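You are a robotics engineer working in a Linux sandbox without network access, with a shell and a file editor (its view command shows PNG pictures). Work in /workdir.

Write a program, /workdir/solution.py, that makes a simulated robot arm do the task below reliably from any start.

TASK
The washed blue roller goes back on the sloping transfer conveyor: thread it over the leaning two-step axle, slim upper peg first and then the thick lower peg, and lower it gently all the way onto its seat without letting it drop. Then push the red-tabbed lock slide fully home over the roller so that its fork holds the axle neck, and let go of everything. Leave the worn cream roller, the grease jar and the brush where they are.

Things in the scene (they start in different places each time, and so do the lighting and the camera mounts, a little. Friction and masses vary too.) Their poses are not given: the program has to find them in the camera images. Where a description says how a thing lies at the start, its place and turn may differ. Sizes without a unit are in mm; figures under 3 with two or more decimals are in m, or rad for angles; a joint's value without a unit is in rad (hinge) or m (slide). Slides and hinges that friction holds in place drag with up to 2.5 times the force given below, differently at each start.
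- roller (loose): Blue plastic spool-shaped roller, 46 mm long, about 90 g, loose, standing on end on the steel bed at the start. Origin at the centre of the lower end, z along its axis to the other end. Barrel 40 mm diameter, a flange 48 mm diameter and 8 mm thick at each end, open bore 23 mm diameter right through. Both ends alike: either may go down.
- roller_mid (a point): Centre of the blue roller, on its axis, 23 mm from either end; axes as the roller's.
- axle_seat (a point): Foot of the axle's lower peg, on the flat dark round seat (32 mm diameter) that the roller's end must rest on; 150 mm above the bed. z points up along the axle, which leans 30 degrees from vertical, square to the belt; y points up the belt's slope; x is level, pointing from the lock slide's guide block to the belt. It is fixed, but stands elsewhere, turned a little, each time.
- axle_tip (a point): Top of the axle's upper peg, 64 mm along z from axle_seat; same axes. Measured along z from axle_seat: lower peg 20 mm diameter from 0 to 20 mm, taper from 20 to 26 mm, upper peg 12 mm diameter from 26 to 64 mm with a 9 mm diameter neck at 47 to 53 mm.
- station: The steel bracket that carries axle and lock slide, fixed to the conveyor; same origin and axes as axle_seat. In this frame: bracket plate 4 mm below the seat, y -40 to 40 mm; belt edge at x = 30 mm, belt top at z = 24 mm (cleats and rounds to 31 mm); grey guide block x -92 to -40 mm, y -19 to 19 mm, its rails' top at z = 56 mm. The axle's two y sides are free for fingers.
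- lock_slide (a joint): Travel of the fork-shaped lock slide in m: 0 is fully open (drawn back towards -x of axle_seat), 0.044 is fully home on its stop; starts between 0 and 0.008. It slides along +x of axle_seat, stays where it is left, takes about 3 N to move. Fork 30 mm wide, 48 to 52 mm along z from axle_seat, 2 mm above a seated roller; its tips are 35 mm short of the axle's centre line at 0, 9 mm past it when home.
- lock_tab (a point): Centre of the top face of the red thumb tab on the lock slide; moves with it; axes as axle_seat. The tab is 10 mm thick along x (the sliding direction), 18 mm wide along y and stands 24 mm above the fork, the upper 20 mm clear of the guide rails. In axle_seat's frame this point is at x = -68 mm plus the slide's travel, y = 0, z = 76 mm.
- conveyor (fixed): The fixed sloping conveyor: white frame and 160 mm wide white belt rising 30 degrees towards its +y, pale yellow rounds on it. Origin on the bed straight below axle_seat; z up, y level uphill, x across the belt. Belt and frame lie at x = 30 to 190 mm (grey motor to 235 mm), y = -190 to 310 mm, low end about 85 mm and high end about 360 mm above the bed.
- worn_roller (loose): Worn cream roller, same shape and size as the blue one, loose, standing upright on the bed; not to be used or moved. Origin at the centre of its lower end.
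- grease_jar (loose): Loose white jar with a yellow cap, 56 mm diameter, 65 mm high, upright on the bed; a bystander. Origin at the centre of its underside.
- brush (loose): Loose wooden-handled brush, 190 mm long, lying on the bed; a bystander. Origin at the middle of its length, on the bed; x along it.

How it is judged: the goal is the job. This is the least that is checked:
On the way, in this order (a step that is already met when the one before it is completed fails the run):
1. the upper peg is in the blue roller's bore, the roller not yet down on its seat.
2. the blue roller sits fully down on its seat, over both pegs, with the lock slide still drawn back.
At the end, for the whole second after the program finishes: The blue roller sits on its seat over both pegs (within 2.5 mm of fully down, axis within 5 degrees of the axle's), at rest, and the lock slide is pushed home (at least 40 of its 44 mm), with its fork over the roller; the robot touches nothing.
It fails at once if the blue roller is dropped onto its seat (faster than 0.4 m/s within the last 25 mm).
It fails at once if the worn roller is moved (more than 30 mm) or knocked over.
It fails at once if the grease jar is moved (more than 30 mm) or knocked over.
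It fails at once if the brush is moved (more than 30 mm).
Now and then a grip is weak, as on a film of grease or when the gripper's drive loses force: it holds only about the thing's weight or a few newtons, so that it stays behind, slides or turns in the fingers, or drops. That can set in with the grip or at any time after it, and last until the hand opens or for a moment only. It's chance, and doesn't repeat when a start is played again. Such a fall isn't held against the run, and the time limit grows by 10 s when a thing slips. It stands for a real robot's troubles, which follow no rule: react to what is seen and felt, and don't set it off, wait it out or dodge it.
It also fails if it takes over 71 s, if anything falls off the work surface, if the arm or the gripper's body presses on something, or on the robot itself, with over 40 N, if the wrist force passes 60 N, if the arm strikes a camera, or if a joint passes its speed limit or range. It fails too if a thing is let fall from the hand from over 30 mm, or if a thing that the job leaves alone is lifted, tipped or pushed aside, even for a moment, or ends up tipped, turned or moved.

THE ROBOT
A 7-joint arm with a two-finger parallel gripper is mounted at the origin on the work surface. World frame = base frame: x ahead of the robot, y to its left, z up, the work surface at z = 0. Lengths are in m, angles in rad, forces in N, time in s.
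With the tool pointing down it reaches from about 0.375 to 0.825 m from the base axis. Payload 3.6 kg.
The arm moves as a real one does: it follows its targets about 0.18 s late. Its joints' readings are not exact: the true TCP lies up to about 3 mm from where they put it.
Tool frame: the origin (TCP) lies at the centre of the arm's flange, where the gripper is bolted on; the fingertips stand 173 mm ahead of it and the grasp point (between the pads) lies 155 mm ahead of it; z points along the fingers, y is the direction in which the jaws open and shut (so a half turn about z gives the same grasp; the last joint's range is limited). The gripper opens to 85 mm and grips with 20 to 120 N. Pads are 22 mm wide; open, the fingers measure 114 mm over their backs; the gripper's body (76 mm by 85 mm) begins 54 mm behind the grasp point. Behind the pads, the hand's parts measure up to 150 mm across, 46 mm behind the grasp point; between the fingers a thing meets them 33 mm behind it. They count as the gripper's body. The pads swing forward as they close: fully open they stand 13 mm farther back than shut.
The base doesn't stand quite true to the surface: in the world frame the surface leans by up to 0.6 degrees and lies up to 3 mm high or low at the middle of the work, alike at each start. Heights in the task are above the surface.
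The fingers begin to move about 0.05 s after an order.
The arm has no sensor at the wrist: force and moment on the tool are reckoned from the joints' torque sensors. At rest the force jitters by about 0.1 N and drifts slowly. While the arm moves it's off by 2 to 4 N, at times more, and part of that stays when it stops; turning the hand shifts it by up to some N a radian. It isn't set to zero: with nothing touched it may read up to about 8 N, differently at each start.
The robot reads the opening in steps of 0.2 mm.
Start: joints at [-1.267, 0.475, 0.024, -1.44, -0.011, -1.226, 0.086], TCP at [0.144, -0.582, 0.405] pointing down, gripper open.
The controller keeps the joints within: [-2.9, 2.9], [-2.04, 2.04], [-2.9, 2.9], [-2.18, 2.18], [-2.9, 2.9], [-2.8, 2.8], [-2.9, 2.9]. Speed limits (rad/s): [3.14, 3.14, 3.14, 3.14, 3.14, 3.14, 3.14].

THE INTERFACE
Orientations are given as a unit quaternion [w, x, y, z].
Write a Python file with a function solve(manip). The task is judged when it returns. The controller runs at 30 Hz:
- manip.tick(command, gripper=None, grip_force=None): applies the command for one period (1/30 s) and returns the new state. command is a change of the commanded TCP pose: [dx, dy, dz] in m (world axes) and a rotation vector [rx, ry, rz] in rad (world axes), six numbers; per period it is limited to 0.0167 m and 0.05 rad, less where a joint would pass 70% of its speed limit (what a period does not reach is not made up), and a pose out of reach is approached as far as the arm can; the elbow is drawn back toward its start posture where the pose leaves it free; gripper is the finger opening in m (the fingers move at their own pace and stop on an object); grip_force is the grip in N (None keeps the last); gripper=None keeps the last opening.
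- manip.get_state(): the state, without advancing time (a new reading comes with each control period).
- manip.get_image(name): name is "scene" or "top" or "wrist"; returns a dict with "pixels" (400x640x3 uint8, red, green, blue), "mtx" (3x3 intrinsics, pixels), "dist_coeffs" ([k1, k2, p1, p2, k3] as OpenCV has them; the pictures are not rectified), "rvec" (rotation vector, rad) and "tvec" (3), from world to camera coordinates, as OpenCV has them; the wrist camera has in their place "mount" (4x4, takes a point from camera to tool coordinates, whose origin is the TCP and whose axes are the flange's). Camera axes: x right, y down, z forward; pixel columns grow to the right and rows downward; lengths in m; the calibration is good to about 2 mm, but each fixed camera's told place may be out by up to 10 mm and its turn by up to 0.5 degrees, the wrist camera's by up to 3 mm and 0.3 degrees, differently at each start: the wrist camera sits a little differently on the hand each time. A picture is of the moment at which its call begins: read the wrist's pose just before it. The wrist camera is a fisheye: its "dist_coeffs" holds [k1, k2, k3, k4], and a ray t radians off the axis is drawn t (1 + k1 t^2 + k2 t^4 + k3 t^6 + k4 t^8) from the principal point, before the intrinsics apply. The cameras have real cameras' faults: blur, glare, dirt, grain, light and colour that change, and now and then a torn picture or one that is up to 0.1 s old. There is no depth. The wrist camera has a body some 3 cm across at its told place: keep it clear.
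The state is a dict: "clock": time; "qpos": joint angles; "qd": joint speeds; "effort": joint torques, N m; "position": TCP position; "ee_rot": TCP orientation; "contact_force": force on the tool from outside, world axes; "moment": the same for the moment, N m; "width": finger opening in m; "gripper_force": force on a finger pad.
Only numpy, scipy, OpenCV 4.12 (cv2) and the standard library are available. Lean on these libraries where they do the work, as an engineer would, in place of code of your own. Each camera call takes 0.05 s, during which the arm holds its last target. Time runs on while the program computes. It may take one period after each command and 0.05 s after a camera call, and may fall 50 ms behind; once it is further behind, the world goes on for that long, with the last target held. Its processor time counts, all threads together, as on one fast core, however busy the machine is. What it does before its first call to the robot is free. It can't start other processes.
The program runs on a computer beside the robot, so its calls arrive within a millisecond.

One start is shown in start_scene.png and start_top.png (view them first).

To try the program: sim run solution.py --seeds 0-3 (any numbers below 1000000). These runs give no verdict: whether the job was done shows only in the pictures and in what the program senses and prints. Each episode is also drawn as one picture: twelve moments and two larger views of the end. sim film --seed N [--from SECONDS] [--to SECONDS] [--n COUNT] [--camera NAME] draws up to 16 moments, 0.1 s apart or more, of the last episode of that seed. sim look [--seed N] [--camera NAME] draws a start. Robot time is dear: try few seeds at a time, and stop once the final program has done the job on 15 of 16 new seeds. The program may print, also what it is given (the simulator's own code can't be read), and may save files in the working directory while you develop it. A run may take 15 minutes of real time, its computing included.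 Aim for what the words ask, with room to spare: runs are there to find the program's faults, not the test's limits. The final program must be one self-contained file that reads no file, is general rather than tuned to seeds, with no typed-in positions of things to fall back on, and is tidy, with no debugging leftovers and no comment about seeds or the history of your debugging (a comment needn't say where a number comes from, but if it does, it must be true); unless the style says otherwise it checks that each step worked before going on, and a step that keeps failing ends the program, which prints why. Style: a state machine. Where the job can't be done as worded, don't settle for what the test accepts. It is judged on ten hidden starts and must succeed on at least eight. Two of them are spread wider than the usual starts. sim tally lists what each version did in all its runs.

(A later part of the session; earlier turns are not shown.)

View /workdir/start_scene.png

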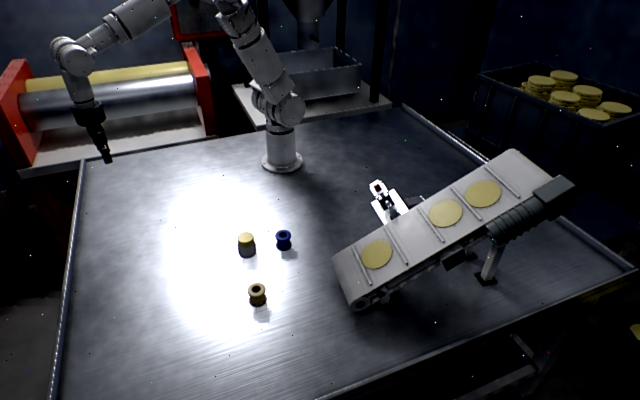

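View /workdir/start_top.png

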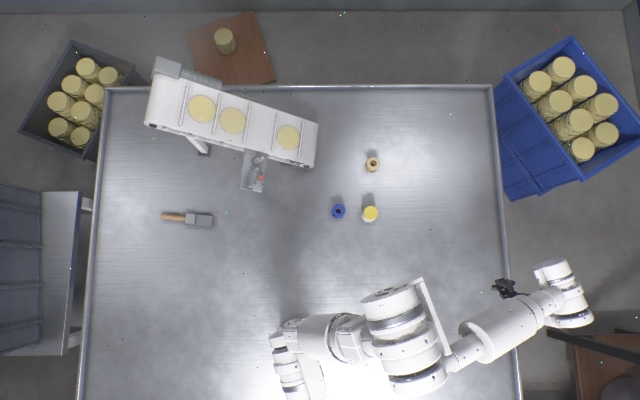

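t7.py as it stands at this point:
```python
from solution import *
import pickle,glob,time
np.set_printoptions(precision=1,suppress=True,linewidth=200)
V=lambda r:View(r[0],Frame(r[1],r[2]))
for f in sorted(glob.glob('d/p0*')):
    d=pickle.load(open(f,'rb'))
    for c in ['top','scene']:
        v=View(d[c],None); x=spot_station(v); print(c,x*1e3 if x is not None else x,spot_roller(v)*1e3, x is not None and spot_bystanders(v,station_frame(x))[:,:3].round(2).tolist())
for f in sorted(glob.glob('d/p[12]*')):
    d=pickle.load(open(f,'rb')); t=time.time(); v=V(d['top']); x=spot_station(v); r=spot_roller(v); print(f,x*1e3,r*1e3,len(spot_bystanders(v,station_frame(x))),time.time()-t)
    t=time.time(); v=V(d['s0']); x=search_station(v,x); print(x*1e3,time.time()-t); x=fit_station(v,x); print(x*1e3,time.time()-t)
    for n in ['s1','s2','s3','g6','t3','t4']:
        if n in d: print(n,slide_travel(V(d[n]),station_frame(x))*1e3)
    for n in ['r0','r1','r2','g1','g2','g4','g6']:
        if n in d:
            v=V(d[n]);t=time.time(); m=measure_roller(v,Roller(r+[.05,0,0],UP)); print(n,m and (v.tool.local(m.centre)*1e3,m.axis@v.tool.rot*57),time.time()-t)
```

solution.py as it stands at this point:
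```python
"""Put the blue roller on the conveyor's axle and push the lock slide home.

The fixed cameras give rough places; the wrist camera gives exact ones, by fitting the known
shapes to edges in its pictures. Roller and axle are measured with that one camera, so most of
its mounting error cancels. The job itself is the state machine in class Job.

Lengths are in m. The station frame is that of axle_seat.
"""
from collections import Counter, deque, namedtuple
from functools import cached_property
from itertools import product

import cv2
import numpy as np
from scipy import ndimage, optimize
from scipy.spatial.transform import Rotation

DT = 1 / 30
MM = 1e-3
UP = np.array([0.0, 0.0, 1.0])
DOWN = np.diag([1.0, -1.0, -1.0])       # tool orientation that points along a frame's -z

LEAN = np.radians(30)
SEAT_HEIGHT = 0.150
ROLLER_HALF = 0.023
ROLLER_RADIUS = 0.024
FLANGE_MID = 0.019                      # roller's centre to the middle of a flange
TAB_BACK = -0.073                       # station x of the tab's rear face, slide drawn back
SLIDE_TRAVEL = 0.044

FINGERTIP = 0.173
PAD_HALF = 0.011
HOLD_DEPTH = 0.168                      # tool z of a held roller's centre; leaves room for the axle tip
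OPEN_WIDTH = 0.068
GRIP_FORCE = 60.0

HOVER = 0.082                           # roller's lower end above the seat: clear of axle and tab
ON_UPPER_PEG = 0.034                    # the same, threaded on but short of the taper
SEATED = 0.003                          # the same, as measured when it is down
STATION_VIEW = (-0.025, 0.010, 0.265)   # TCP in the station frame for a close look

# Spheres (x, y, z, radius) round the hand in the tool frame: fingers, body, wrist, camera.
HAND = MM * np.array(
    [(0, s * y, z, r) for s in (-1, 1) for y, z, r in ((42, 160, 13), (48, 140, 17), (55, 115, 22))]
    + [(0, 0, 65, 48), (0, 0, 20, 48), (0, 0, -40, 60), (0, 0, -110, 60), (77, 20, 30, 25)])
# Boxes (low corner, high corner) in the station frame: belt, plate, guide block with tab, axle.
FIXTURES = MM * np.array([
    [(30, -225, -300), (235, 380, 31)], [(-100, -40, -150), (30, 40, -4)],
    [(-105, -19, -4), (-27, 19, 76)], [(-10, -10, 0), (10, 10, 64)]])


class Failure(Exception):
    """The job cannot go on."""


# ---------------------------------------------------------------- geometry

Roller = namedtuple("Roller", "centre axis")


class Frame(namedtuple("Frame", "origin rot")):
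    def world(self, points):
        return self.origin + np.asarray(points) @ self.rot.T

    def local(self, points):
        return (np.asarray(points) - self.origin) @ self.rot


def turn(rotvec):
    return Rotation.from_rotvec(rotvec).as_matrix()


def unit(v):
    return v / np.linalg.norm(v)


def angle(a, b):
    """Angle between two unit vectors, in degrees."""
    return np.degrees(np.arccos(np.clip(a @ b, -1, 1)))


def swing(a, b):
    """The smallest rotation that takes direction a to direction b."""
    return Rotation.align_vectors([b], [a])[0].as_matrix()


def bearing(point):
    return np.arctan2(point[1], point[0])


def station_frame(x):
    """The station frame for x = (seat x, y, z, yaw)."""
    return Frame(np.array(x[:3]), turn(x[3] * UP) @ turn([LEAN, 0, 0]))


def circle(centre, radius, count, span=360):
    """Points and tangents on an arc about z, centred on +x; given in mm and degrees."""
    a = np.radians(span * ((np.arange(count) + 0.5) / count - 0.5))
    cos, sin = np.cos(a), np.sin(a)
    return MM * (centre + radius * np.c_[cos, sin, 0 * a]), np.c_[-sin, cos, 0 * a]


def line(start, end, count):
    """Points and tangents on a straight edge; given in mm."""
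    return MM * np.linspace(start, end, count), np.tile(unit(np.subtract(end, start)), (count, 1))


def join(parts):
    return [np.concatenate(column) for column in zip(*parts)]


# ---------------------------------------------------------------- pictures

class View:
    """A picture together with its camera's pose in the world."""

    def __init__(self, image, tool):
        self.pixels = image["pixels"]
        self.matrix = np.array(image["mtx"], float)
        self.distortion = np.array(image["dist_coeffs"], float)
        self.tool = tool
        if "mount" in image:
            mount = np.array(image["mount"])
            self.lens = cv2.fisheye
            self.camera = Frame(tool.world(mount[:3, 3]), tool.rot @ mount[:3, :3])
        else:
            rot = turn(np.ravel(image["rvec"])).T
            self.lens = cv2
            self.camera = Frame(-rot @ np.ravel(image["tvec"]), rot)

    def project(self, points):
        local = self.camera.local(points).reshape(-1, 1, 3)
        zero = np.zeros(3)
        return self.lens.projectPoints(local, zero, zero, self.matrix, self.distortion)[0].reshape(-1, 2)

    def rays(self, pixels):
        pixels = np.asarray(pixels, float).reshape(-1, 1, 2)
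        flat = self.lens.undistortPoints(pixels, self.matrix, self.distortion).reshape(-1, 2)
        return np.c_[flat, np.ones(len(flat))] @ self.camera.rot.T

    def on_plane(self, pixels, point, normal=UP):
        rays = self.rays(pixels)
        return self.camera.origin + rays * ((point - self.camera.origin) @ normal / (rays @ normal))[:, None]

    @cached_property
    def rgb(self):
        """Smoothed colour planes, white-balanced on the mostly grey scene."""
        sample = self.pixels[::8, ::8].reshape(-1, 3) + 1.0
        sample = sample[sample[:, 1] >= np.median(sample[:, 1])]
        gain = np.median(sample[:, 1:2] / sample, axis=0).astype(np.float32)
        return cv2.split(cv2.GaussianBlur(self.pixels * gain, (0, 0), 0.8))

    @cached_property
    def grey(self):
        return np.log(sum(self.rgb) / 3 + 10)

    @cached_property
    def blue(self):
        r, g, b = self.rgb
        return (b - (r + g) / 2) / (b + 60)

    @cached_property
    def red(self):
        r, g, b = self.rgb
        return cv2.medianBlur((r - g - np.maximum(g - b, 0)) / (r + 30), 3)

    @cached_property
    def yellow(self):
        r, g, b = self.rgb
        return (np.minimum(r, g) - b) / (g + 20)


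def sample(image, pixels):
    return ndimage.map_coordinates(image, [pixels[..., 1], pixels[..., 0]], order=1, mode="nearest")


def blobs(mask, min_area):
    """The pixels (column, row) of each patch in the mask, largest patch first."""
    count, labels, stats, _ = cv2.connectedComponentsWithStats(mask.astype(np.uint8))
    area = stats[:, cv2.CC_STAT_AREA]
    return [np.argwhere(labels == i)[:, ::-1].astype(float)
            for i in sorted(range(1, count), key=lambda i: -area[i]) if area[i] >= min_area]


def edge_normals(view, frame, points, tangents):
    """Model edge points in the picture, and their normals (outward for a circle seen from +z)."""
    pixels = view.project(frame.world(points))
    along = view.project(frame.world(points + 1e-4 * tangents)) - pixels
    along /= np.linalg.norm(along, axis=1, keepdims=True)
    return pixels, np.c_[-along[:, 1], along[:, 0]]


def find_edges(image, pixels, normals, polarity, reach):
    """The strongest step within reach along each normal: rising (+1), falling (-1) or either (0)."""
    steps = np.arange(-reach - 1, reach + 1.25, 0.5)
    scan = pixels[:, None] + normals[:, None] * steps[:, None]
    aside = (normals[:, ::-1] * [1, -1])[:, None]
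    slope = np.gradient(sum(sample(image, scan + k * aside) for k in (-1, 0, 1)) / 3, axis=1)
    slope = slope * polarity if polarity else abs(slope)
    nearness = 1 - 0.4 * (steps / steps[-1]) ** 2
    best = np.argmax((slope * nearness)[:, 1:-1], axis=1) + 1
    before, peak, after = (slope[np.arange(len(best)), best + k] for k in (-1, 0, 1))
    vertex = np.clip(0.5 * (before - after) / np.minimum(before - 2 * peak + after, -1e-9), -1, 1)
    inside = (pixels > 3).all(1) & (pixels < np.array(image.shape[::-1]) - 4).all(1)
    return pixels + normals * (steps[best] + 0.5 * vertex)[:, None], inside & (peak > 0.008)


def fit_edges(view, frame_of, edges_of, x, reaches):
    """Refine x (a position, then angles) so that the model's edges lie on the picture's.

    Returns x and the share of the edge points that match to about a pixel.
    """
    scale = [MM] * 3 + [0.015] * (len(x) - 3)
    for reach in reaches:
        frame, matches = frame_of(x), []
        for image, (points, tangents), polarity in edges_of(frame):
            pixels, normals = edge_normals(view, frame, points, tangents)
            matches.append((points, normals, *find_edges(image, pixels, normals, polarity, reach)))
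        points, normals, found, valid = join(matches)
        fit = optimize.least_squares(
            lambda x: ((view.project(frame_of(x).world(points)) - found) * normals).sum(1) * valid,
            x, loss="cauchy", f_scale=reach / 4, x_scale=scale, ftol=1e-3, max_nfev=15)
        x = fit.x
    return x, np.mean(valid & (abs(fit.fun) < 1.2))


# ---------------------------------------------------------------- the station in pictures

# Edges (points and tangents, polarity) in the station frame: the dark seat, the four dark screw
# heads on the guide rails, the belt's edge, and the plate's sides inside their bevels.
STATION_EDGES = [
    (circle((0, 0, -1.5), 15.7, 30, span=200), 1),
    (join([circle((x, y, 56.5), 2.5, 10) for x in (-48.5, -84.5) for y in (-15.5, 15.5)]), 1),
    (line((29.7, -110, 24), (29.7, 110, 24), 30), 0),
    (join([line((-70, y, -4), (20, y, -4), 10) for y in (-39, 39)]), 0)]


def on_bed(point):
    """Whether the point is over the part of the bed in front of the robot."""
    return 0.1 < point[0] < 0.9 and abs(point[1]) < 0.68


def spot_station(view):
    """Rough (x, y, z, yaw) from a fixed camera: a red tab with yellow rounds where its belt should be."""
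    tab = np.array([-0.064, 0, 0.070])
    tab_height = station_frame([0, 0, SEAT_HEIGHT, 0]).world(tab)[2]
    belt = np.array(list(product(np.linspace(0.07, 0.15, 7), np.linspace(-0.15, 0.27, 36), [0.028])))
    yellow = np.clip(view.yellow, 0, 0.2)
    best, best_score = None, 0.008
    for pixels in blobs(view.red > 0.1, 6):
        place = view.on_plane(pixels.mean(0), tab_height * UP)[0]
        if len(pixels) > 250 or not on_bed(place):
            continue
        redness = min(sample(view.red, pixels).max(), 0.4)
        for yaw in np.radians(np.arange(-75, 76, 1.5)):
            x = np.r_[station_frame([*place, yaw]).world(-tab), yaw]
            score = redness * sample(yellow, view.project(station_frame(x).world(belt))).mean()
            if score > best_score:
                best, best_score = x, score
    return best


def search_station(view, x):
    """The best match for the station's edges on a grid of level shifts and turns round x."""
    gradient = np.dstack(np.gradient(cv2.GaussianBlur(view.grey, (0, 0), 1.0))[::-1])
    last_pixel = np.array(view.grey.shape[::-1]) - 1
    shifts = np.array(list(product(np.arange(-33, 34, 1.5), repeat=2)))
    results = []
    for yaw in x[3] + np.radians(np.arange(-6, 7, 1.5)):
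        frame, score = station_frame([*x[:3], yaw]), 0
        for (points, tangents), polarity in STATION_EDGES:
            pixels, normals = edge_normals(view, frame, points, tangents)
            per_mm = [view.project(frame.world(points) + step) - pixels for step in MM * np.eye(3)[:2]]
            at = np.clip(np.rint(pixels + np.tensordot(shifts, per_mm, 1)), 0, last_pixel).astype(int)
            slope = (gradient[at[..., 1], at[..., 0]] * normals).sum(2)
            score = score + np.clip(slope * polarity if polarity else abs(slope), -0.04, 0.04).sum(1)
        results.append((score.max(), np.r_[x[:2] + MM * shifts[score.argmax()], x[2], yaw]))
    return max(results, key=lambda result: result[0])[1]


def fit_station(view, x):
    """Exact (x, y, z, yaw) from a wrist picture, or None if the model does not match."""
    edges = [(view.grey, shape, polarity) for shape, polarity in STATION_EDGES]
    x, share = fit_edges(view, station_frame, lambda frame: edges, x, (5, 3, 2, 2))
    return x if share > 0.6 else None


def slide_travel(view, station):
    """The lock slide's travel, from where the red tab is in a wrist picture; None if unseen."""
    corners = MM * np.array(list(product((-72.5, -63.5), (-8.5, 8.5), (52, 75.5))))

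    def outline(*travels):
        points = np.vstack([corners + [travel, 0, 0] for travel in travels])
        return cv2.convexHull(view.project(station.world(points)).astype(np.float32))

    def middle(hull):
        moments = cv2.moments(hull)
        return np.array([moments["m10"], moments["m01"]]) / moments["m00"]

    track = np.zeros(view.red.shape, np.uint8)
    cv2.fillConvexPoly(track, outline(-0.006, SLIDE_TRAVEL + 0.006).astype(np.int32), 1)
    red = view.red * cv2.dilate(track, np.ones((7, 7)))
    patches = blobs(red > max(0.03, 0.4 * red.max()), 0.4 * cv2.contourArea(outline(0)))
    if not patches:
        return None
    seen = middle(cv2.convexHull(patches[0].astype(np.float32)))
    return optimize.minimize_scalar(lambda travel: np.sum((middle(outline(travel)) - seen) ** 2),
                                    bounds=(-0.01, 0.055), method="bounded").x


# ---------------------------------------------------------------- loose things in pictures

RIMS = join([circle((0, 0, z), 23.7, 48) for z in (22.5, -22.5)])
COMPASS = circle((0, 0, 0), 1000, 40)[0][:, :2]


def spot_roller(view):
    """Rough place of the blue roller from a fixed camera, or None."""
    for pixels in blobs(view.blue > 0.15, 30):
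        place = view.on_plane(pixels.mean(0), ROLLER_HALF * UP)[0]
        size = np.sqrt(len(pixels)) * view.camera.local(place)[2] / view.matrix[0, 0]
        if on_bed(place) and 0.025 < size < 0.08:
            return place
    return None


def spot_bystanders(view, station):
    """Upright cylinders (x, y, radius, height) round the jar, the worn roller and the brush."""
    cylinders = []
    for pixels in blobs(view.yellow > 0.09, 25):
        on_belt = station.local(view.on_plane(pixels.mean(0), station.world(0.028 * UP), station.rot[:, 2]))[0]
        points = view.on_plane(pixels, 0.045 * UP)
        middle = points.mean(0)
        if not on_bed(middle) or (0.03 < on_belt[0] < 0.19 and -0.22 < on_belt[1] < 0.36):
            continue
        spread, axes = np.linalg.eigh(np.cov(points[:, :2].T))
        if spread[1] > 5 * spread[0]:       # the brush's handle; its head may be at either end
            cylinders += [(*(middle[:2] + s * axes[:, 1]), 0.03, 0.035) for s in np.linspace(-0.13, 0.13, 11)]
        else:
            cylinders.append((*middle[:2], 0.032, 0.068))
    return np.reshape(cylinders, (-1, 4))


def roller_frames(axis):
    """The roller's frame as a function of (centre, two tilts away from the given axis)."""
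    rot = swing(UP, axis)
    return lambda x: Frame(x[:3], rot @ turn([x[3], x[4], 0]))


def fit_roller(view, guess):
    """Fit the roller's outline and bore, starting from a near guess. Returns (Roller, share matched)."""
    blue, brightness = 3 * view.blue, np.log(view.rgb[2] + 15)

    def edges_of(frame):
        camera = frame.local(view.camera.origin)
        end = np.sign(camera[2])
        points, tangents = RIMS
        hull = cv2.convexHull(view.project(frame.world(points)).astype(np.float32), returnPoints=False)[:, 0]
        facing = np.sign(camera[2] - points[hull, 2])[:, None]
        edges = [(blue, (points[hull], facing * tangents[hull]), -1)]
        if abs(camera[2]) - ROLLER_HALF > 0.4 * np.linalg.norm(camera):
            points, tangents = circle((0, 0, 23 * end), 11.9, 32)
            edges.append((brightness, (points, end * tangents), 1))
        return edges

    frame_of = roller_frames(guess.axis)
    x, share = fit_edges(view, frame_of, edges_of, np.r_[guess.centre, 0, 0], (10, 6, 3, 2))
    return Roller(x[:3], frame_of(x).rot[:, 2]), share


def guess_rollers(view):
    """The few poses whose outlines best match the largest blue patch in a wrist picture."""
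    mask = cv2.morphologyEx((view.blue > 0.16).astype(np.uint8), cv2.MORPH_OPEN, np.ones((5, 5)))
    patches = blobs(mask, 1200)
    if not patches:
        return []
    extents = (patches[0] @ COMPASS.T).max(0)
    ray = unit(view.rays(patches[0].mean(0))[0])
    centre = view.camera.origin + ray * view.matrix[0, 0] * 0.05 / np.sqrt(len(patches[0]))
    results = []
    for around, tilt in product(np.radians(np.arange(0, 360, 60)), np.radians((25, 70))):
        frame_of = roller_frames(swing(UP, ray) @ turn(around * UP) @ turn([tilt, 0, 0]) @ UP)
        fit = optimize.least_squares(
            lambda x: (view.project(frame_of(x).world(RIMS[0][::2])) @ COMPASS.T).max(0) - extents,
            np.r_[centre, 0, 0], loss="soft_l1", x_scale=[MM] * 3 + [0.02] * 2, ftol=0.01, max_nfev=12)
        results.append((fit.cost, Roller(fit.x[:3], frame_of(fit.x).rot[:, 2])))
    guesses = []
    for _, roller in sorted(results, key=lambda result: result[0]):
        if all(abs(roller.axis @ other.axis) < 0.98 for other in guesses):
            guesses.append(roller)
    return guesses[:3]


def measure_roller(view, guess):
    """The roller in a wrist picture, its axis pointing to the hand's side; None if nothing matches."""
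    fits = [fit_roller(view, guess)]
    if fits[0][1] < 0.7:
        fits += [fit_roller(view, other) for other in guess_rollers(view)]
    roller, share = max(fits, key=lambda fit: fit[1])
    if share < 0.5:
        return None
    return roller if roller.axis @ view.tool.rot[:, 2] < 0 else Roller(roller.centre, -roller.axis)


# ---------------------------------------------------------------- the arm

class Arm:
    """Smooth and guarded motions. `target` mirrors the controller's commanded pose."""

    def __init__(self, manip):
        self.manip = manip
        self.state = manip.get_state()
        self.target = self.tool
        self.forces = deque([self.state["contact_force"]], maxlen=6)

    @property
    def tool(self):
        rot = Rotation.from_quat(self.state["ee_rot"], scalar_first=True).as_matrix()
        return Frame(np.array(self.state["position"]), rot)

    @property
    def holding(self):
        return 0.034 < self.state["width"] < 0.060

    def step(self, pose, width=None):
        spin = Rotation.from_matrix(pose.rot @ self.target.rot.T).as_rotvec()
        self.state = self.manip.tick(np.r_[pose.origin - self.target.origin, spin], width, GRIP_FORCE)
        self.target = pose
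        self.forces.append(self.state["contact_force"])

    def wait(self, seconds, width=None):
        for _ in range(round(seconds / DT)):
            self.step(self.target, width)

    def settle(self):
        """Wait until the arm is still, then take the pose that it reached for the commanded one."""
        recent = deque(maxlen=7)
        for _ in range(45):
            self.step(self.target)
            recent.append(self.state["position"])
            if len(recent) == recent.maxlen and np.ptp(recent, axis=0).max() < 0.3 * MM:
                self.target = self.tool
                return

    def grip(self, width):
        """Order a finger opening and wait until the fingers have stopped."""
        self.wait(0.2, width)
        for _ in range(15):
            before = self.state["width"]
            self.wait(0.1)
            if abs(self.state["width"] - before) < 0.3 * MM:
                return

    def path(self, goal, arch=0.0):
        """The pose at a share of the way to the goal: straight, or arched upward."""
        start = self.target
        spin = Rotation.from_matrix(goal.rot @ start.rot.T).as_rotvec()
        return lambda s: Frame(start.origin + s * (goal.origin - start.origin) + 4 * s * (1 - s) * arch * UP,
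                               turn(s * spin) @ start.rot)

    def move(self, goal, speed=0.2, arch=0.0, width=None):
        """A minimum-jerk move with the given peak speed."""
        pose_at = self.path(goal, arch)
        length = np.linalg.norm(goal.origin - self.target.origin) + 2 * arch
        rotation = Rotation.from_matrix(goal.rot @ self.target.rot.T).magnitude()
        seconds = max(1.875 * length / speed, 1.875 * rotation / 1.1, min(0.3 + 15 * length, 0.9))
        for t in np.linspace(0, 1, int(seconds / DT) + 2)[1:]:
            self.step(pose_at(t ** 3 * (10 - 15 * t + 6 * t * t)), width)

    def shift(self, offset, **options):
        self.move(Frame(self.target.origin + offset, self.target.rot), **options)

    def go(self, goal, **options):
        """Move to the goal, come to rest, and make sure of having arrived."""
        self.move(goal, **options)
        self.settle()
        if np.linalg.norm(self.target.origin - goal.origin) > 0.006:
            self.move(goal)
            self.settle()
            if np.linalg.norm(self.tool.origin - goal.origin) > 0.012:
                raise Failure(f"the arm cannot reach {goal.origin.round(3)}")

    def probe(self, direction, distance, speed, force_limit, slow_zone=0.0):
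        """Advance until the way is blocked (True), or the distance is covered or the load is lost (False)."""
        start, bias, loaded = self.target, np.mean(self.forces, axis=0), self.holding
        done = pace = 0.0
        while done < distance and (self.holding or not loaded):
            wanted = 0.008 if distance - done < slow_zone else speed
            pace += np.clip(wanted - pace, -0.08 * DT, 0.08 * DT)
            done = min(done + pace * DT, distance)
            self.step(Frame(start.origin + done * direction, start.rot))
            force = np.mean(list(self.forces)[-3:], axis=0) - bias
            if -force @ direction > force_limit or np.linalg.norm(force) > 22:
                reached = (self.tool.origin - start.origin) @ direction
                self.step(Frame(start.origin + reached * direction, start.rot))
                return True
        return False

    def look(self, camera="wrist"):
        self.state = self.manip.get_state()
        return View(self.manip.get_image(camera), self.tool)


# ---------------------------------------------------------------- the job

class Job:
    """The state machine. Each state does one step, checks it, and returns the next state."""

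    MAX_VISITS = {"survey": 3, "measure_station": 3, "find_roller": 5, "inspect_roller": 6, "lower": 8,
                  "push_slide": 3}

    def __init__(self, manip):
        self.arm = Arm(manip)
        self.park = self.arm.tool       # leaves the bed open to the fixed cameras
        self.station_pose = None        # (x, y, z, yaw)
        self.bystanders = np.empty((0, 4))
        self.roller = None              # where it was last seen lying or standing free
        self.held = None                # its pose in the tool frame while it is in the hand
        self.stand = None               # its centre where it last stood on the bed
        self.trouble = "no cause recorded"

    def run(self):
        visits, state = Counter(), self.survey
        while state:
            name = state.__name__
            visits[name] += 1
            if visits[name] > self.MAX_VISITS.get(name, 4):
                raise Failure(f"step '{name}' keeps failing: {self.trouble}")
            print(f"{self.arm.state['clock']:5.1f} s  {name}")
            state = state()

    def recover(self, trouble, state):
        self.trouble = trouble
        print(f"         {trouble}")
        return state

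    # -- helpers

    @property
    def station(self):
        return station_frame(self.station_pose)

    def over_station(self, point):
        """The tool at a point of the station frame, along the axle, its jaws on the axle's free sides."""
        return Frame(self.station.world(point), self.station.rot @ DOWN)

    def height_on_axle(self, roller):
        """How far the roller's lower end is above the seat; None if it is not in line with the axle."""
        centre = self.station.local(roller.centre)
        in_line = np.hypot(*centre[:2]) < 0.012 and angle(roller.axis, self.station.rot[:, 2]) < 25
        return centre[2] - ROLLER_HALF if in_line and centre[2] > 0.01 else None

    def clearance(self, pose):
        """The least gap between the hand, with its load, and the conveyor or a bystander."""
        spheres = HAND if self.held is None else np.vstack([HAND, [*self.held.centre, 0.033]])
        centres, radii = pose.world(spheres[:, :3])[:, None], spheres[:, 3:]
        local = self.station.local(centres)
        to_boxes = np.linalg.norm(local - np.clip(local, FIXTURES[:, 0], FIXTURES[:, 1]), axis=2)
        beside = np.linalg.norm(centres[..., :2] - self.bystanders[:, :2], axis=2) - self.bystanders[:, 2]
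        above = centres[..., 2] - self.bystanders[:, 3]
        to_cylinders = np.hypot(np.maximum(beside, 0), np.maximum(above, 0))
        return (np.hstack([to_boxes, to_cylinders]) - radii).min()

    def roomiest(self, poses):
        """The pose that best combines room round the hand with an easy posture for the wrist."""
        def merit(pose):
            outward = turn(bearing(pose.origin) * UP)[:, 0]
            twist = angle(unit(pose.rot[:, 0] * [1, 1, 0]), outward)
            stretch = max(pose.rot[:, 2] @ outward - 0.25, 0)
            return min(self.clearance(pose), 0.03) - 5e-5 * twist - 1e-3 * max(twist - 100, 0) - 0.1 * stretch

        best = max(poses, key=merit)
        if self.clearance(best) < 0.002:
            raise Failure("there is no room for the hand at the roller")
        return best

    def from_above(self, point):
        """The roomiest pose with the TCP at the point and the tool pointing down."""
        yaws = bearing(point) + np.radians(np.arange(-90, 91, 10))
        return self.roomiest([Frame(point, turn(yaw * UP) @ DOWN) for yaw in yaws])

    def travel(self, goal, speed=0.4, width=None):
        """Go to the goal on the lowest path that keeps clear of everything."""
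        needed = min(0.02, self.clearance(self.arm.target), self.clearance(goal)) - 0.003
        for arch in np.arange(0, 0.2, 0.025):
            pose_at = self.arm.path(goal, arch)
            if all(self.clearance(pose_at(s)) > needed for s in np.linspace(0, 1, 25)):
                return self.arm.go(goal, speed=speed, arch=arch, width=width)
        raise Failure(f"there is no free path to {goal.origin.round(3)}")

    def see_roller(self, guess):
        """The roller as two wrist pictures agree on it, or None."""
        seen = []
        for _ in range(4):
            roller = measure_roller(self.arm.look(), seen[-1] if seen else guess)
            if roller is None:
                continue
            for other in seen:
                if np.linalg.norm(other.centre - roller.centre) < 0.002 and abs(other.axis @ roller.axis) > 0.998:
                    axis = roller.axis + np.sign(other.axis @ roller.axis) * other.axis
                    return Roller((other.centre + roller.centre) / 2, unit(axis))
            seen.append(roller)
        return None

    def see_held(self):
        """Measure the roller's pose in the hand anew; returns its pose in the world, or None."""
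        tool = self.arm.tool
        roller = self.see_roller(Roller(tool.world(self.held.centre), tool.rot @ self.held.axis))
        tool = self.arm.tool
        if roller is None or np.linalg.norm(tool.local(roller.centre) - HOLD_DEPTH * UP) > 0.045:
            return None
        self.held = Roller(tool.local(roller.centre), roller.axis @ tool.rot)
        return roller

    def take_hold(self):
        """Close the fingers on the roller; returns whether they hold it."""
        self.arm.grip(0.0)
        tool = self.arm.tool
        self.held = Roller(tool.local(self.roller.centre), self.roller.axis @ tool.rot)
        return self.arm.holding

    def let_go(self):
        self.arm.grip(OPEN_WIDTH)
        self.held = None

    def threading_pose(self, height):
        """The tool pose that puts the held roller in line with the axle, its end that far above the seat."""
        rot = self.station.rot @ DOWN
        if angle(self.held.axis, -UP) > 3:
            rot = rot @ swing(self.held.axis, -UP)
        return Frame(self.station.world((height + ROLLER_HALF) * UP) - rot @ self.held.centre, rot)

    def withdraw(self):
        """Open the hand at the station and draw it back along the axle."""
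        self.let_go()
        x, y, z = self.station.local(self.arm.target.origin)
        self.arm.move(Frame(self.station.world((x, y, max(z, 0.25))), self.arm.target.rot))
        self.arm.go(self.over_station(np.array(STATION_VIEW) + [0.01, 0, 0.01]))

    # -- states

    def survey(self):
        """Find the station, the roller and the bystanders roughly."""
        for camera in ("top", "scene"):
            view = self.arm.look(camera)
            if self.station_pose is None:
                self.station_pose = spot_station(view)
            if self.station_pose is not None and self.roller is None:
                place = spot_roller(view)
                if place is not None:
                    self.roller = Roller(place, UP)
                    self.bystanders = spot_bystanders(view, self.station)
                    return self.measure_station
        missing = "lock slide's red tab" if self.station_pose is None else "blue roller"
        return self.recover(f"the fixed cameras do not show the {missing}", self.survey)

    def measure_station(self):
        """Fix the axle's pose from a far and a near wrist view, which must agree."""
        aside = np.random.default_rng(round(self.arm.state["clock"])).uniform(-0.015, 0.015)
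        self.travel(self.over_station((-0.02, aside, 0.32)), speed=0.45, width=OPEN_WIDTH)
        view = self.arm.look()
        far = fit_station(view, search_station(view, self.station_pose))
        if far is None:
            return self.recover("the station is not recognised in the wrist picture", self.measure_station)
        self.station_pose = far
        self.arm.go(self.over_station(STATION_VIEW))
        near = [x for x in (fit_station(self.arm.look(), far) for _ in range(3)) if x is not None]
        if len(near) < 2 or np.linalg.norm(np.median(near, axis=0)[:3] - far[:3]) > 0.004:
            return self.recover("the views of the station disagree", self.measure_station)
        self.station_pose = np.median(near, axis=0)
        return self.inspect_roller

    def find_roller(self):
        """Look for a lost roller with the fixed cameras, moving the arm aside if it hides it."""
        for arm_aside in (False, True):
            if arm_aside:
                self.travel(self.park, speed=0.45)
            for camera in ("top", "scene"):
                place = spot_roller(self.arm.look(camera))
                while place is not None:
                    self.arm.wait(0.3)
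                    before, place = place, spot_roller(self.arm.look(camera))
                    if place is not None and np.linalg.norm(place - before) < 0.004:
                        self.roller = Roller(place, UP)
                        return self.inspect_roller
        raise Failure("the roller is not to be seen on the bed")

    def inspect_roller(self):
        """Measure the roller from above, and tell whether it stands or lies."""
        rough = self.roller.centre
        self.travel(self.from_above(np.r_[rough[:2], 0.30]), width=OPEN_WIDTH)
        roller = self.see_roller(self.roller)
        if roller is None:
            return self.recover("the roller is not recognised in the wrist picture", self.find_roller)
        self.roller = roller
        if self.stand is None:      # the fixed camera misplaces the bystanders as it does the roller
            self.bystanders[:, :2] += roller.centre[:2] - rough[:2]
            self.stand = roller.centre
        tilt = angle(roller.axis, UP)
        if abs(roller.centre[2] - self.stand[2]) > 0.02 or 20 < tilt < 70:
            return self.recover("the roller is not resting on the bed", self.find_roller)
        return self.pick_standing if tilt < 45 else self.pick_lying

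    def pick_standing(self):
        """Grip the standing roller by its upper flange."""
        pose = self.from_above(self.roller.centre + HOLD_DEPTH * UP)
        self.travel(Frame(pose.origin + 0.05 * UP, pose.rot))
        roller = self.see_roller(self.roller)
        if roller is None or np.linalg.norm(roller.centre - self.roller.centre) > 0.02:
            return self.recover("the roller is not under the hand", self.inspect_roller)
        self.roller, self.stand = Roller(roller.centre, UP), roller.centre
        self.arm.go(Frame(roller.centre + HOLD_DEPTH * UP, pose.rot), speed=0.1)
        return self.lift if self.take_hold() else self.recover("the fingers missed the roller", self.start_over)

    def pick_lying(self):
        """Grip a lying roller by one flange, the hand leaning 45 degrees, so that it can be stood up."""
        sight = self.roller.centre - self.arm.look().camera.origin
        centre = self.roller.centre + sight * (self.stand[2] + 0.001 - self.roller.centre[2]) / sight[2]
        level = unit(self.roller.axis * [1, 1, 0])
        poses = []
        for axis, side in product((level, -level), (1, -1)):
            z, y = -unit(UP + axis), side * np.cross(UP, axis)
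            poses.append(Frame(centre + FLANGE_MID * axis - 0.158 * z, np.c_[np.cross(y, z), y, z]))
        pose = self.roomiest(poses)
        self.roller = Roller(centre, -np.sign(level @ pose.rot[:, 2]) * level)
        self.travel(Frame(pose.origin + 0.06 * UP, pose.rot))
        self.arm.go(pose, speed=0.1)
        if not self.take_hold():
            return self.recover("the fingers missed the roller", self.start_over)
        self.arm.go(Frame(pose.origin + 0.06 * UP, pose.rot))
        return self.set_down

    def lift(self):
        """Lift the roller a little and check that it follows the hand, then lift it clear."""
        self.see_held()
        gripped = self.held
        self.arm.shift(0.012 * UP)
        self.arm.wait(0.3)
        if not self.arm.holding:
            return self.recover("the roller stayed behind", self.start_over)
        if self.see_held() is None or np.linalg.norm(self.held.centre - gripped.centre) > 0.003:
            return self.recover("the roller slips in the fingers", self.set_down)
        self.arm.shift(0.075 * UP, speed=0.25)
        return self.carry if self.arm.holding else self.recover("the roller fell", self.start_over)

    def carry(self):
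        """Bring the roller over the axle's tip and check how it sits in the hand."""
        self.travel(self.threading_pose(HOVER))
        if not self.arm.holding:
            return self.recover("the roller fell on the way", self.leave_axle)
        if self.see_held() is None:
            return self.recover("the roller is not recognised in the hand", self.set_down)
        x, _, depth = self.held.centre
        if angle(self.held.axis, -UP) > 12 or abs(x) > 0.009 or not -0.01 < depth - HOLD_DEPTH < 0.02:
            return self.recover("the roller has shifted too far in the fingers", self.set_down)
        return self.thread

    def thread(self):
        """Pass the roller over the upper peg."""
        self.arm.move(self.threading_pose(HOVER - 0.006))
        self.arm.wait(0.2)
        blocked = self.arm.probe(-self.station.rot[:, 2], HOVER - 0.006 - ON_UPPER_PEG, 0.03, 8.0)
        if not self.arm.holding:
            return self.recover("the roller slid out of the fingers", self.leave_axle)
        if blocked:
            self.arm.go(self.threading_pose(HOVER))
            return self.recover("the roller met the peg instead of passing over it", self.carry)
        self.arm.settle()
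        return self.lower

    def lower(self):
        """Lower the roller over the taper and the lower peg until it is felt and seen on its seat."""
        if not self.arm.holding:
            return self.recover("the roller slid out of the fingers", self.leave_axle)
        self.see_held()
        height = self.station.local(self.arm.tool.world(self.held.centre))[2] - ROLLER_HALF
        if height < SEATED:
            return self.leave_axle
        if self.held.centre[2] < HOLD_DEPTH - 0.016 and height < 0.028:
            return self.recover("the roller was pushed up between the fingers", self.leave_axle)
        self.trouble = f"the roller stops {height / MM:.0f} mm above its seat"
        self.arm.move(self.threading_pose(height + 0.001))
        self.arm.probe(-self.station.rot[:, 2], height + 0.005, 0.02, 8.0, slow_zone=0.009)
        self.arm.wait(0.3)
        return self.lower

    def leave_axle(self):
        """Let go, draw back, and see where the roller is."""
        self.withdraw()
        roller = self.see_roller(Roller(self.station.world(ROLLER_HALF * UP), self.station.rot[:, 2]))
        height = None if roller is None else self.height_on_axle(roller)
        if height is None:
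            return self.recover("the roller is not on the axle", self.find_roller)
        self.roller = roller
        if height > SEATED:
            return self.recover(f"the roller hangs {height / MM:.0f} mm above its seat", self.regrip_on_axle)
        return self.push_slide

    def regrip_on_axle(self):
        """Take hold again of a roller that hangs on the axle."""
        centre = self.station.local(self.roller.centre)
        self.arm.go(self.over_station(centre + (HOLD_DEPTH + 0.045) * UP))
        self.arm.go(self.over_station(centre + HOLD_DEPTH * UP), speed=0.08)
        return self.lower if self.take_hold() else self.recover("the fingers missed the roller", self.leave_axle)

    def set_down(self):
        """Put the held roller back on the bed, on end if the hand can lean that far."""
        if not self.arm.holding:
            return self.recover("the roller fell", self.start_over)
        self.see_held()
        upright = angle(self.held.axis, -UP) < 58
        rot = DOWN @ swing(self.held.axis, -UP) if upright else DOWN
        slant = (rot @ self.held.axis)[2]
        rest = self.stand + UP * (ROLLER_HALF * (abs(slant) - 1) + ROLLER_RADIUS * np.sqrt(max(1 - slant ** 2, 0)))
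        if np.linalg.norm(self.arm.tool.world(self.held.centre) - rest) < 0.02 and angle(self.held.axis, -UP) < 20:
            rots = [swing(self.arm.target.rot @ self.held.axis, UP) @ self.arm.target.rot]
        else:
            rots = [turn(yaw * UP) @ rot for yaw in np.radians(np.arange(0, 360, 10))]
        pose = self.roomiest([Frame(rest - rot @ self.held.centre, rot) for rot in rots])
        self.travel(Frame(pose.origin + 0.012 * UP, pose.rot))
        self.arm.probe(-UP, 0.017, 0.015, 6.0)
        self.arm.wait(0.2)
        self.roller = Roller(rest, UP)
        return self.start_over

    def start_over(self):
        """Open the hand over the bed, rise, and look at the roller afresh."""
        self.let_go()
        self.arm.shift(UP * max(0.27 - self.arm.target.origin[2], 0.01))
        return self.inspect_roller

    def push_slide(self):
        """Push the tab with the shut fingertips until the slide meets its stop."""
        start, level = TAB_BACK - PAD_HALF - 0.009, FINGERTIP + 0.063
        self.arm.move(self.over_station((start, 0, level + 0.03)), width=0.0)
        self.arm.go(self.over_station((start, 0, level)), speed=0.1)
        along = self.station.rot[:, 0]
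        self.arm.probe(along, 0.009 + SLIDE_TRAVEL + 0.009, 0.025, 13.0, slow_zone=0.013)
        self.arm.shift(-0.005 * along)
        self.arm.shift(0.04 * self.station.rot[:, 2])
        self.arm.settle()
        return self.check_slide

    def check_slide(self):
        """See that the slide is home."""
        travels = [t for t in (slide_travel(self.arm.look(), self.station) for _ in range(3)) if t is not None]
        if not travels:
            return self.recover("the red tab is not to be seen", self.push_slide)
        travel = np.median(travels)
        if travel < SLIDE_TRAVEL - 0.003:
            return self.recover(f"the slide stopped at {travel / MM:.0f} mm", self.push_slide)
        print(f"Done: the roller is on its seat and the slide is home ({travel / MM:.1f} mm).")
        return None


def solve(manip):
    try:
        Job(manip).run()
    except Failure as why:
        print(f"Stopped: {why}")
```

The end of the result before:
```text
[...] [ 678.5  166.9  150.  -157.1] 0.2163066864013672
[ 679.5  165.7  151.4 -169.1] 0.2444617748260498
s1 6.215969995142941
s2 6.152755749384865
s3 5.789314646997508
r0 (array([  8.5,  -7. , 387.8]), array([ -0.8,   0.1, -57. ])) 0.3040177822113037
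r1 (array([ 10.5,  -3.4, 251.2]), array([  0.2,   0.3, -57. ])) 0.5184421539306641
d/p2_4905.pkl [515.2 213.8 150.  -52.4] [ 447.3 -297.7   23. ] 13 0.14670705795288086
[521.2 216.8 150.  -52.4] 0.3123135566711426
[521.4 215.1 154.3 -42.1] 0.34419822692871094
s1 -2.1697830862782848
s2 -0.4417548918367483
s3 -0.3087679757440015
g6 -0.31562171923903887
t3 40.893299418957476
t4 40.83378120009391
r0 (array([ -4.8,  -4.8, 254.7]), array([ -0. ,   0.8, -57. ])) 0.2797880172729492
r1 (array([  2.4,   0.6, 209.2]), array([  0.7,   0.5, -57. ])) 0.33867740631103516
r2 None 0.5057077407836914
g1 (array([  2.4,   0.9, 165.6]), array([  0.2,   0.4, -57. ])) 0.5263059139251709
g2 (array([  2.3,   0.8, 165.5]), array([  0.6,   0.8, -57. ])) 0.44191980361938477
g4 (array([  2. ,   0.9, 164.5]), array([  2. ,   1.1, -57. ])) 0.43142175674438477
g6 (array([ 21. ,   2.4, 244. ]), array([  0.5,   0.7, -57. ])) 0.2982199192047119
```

```bash
cd /workdir; cat > t8.py <<'E'
from solution import *
import pickle,glob,time
np.set_printoptions(precision=1,suppress=True,linewidth=200)
V=lambda r:View(r[0],Frame(r[1],r[2]))
d=pickle.load(open('d/p2_4905.pkl','rb')); S=station_frame([.5216,.21408,.15428,-.04337])
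v=V(d['r2'])
for g in guess_rollers(v):
    r,s=fit_roller(v,g); print(v.tool.local(g.centre)*1e3,g.axis*57,v.tool.local(r.centre)*1e3,r.axis*57,s)
cs=[]
for n,s in [('s3',0),('t3',.044),('t4',.044)]:
    v=V(d[n]); P=MM*np.array(list(product((-73,-63),(-9,9),(52,76))))+[s,0,0]; uv=v.project(S.world(P)); u,w=uv.mean(0).astype(int)
    col=[]
    for im in [cv2.convertScaleAbs(v.pixels[...,::-1],alpha=1.5),cv2.cvtColor(np.clip(v.red*400+30,0,255).astype(np.uint8),cv2.COLOR_GRAY2BGR)]:
        im=cv2.resize(im,None,fx=5,fy=5,interpolation=cv2.INTER_CUBIC)
        for q in uv: cv2.circle(im,tuple((q*5+2).astype(int)),3,(0,255,0),-1)
        col.append(im[w*5-200:w*5+200,u*5-250:u*5+250])
    cs.append(np.vstack(col))
cv2.imwrite('m.png',np.hstack(cs))
E
python3 t8.py
```

View /workdir/m.png

```text
[-15.   -7.6 176.3] [ -8.4  34.1 -44.9] [-15.5  -8.3 175.2] [ -8.3  30.8 -47.2] 0.3780487804878049
[-13.7  -1.3 174.8] [-24.7  11.5 -50.1] [-18.3   0.8 176.7] [-29.2  10.8 -47.8] 0.3780487804878049
[-16.4  -2.6 173.3] [-31.5  20.7 -42.8] [-18.1   0.7 176.2] [-29.3  10.7 -47.7] 0.35365853658536583
```

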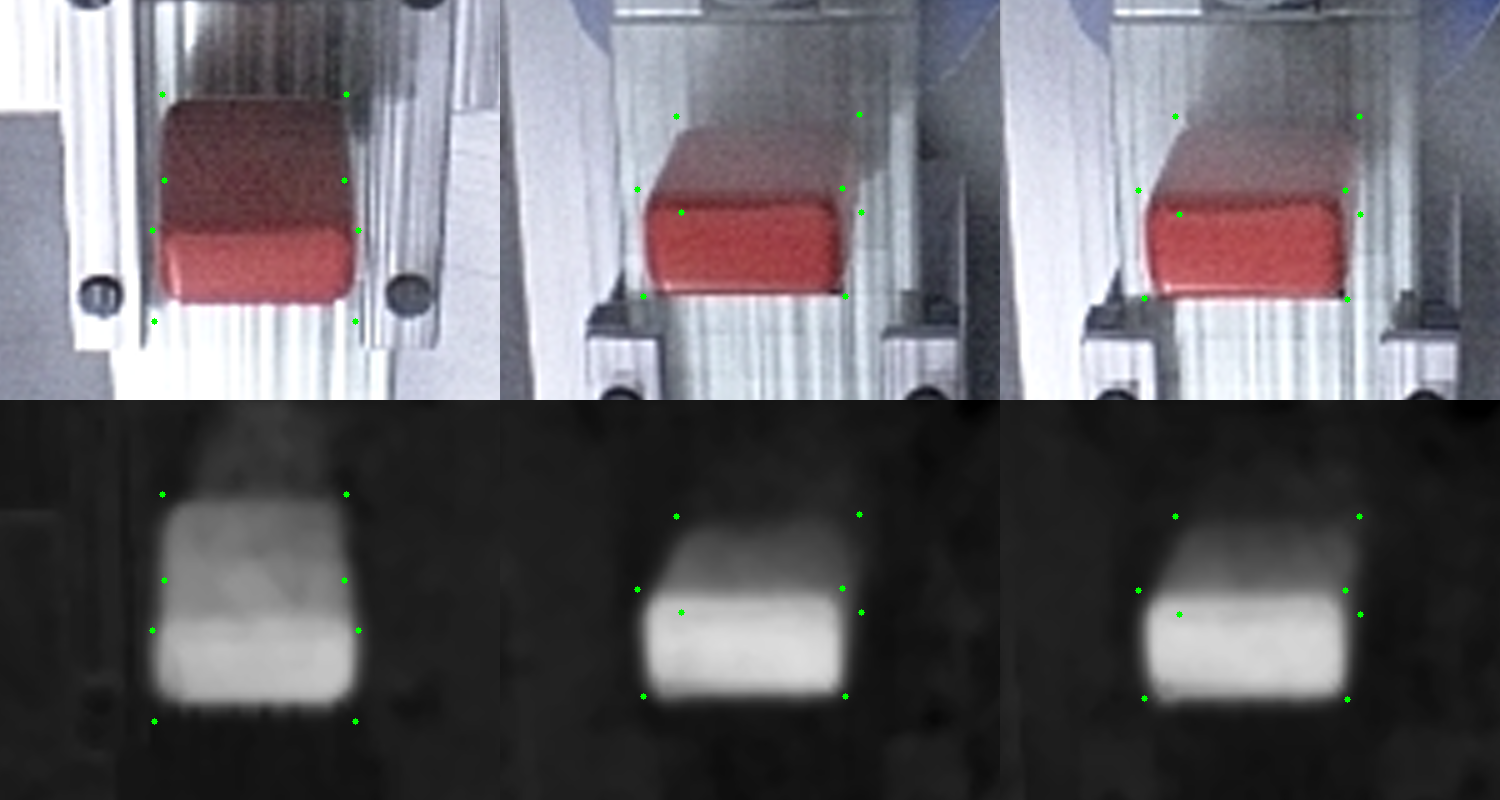

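```bash
cd /workdir; python3 - <<'E'
s=open('solution.py').read()
a=s.index('def slide_travel'); b=s.index('# ---------------------------------------------------------------- loose')
s=s[:a]+'''def slide_travel(view, station):
    """The lock slide's travel, from the red tab's rear top edge in a wrist picture; None if unseen."""
    travels = MM * np.arange(-8, 56, 0.25)
    points = list(product(TAB_BACK + travels, np.linspace(-0.005, 0.005, 7), [0.0757]))
    redness = sample(view.red, view.project(station.world(points))).reshape(len(travels), -1).mean(1)
    rise = ndimage.gaussian_filter1d(redness, 3, order=1, mode="nearest")
    return travels[rise.argmax()] if rise.max() > 0.005 else None


'''+s[b:]
open('solution.py','w').write(s)
E
cat > t8.py <<'E'
from solution import *
import pickle,glob,time
V=lambda r:View(r[0],Frame(r[1],r[2]))
d=pickle.load(open('d/p2_4905.pkl','rb'));cs=[]
for n in ['r1','r2','g2','g4']:
    v=V(d[n]); cs.append(np.vstack([(cv2.morphologyEx((v.blue>t).astype(np.uint8),cv2.MORPH_OPEN,np.ones((5,5)))*255)[:,100:500] for t in (.16,.11,.08)]))
cv2.imwrite('m.png',np.hstack(cs))
E
python3 t8.py; python3 t7.py | grep -E '^(s[123]|g6 [0-9-]|t)'
```

View /workdir/m.png

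```text
top [ 574.1  205.7  150.  -183.3] [ 440.6 -233.9   23. ] [[0.51, -0.12, 0.03], [0.59, -0.26, 0.03], [0.42, 0.29, 0.03], [0.43, 0.31, 0.03], [0.43, 0.34, 0.03], [0.44, 0.36, 0.03], [0.44, 0.39, 0.03], [0.44, 0.42, 0.03], [0.45, 0.44, 0.03], [0.45, 0.47, 0.03], [0.46, 0.49, 0.03], [0.46, 0.52, 0.03], [0.47, 0.54, 0.03]]
top [537.  200.5 150.  209.4] [469.  -13.9  23. ] [[0.46, -0.28, 0.03], [0.55, -0.21, 0.03], [0.36, 0.29, 0.03], [0.37, 0.32, 0.03], [0.38, 0.34, 0.03], [0.39, 0.37, 0.03], [0.4, 0.39, 0.03], [0.42, 0.41, 0.03], [0.43, 0.44, 0.03], [0.44, 0.46, 0.03], [0.45, 0.48, 0.03], [0.46, 0.51, 0.03], [0.47, 0.53, 0.03]]
s1 5.0
s2 4.25
s3 5.0
s1 8.0
s2 7.75
s3 7.5
s1 1.5
s2 2.0
s3 1.75
g6 1.75
t3 44.25
t4 44.25
```

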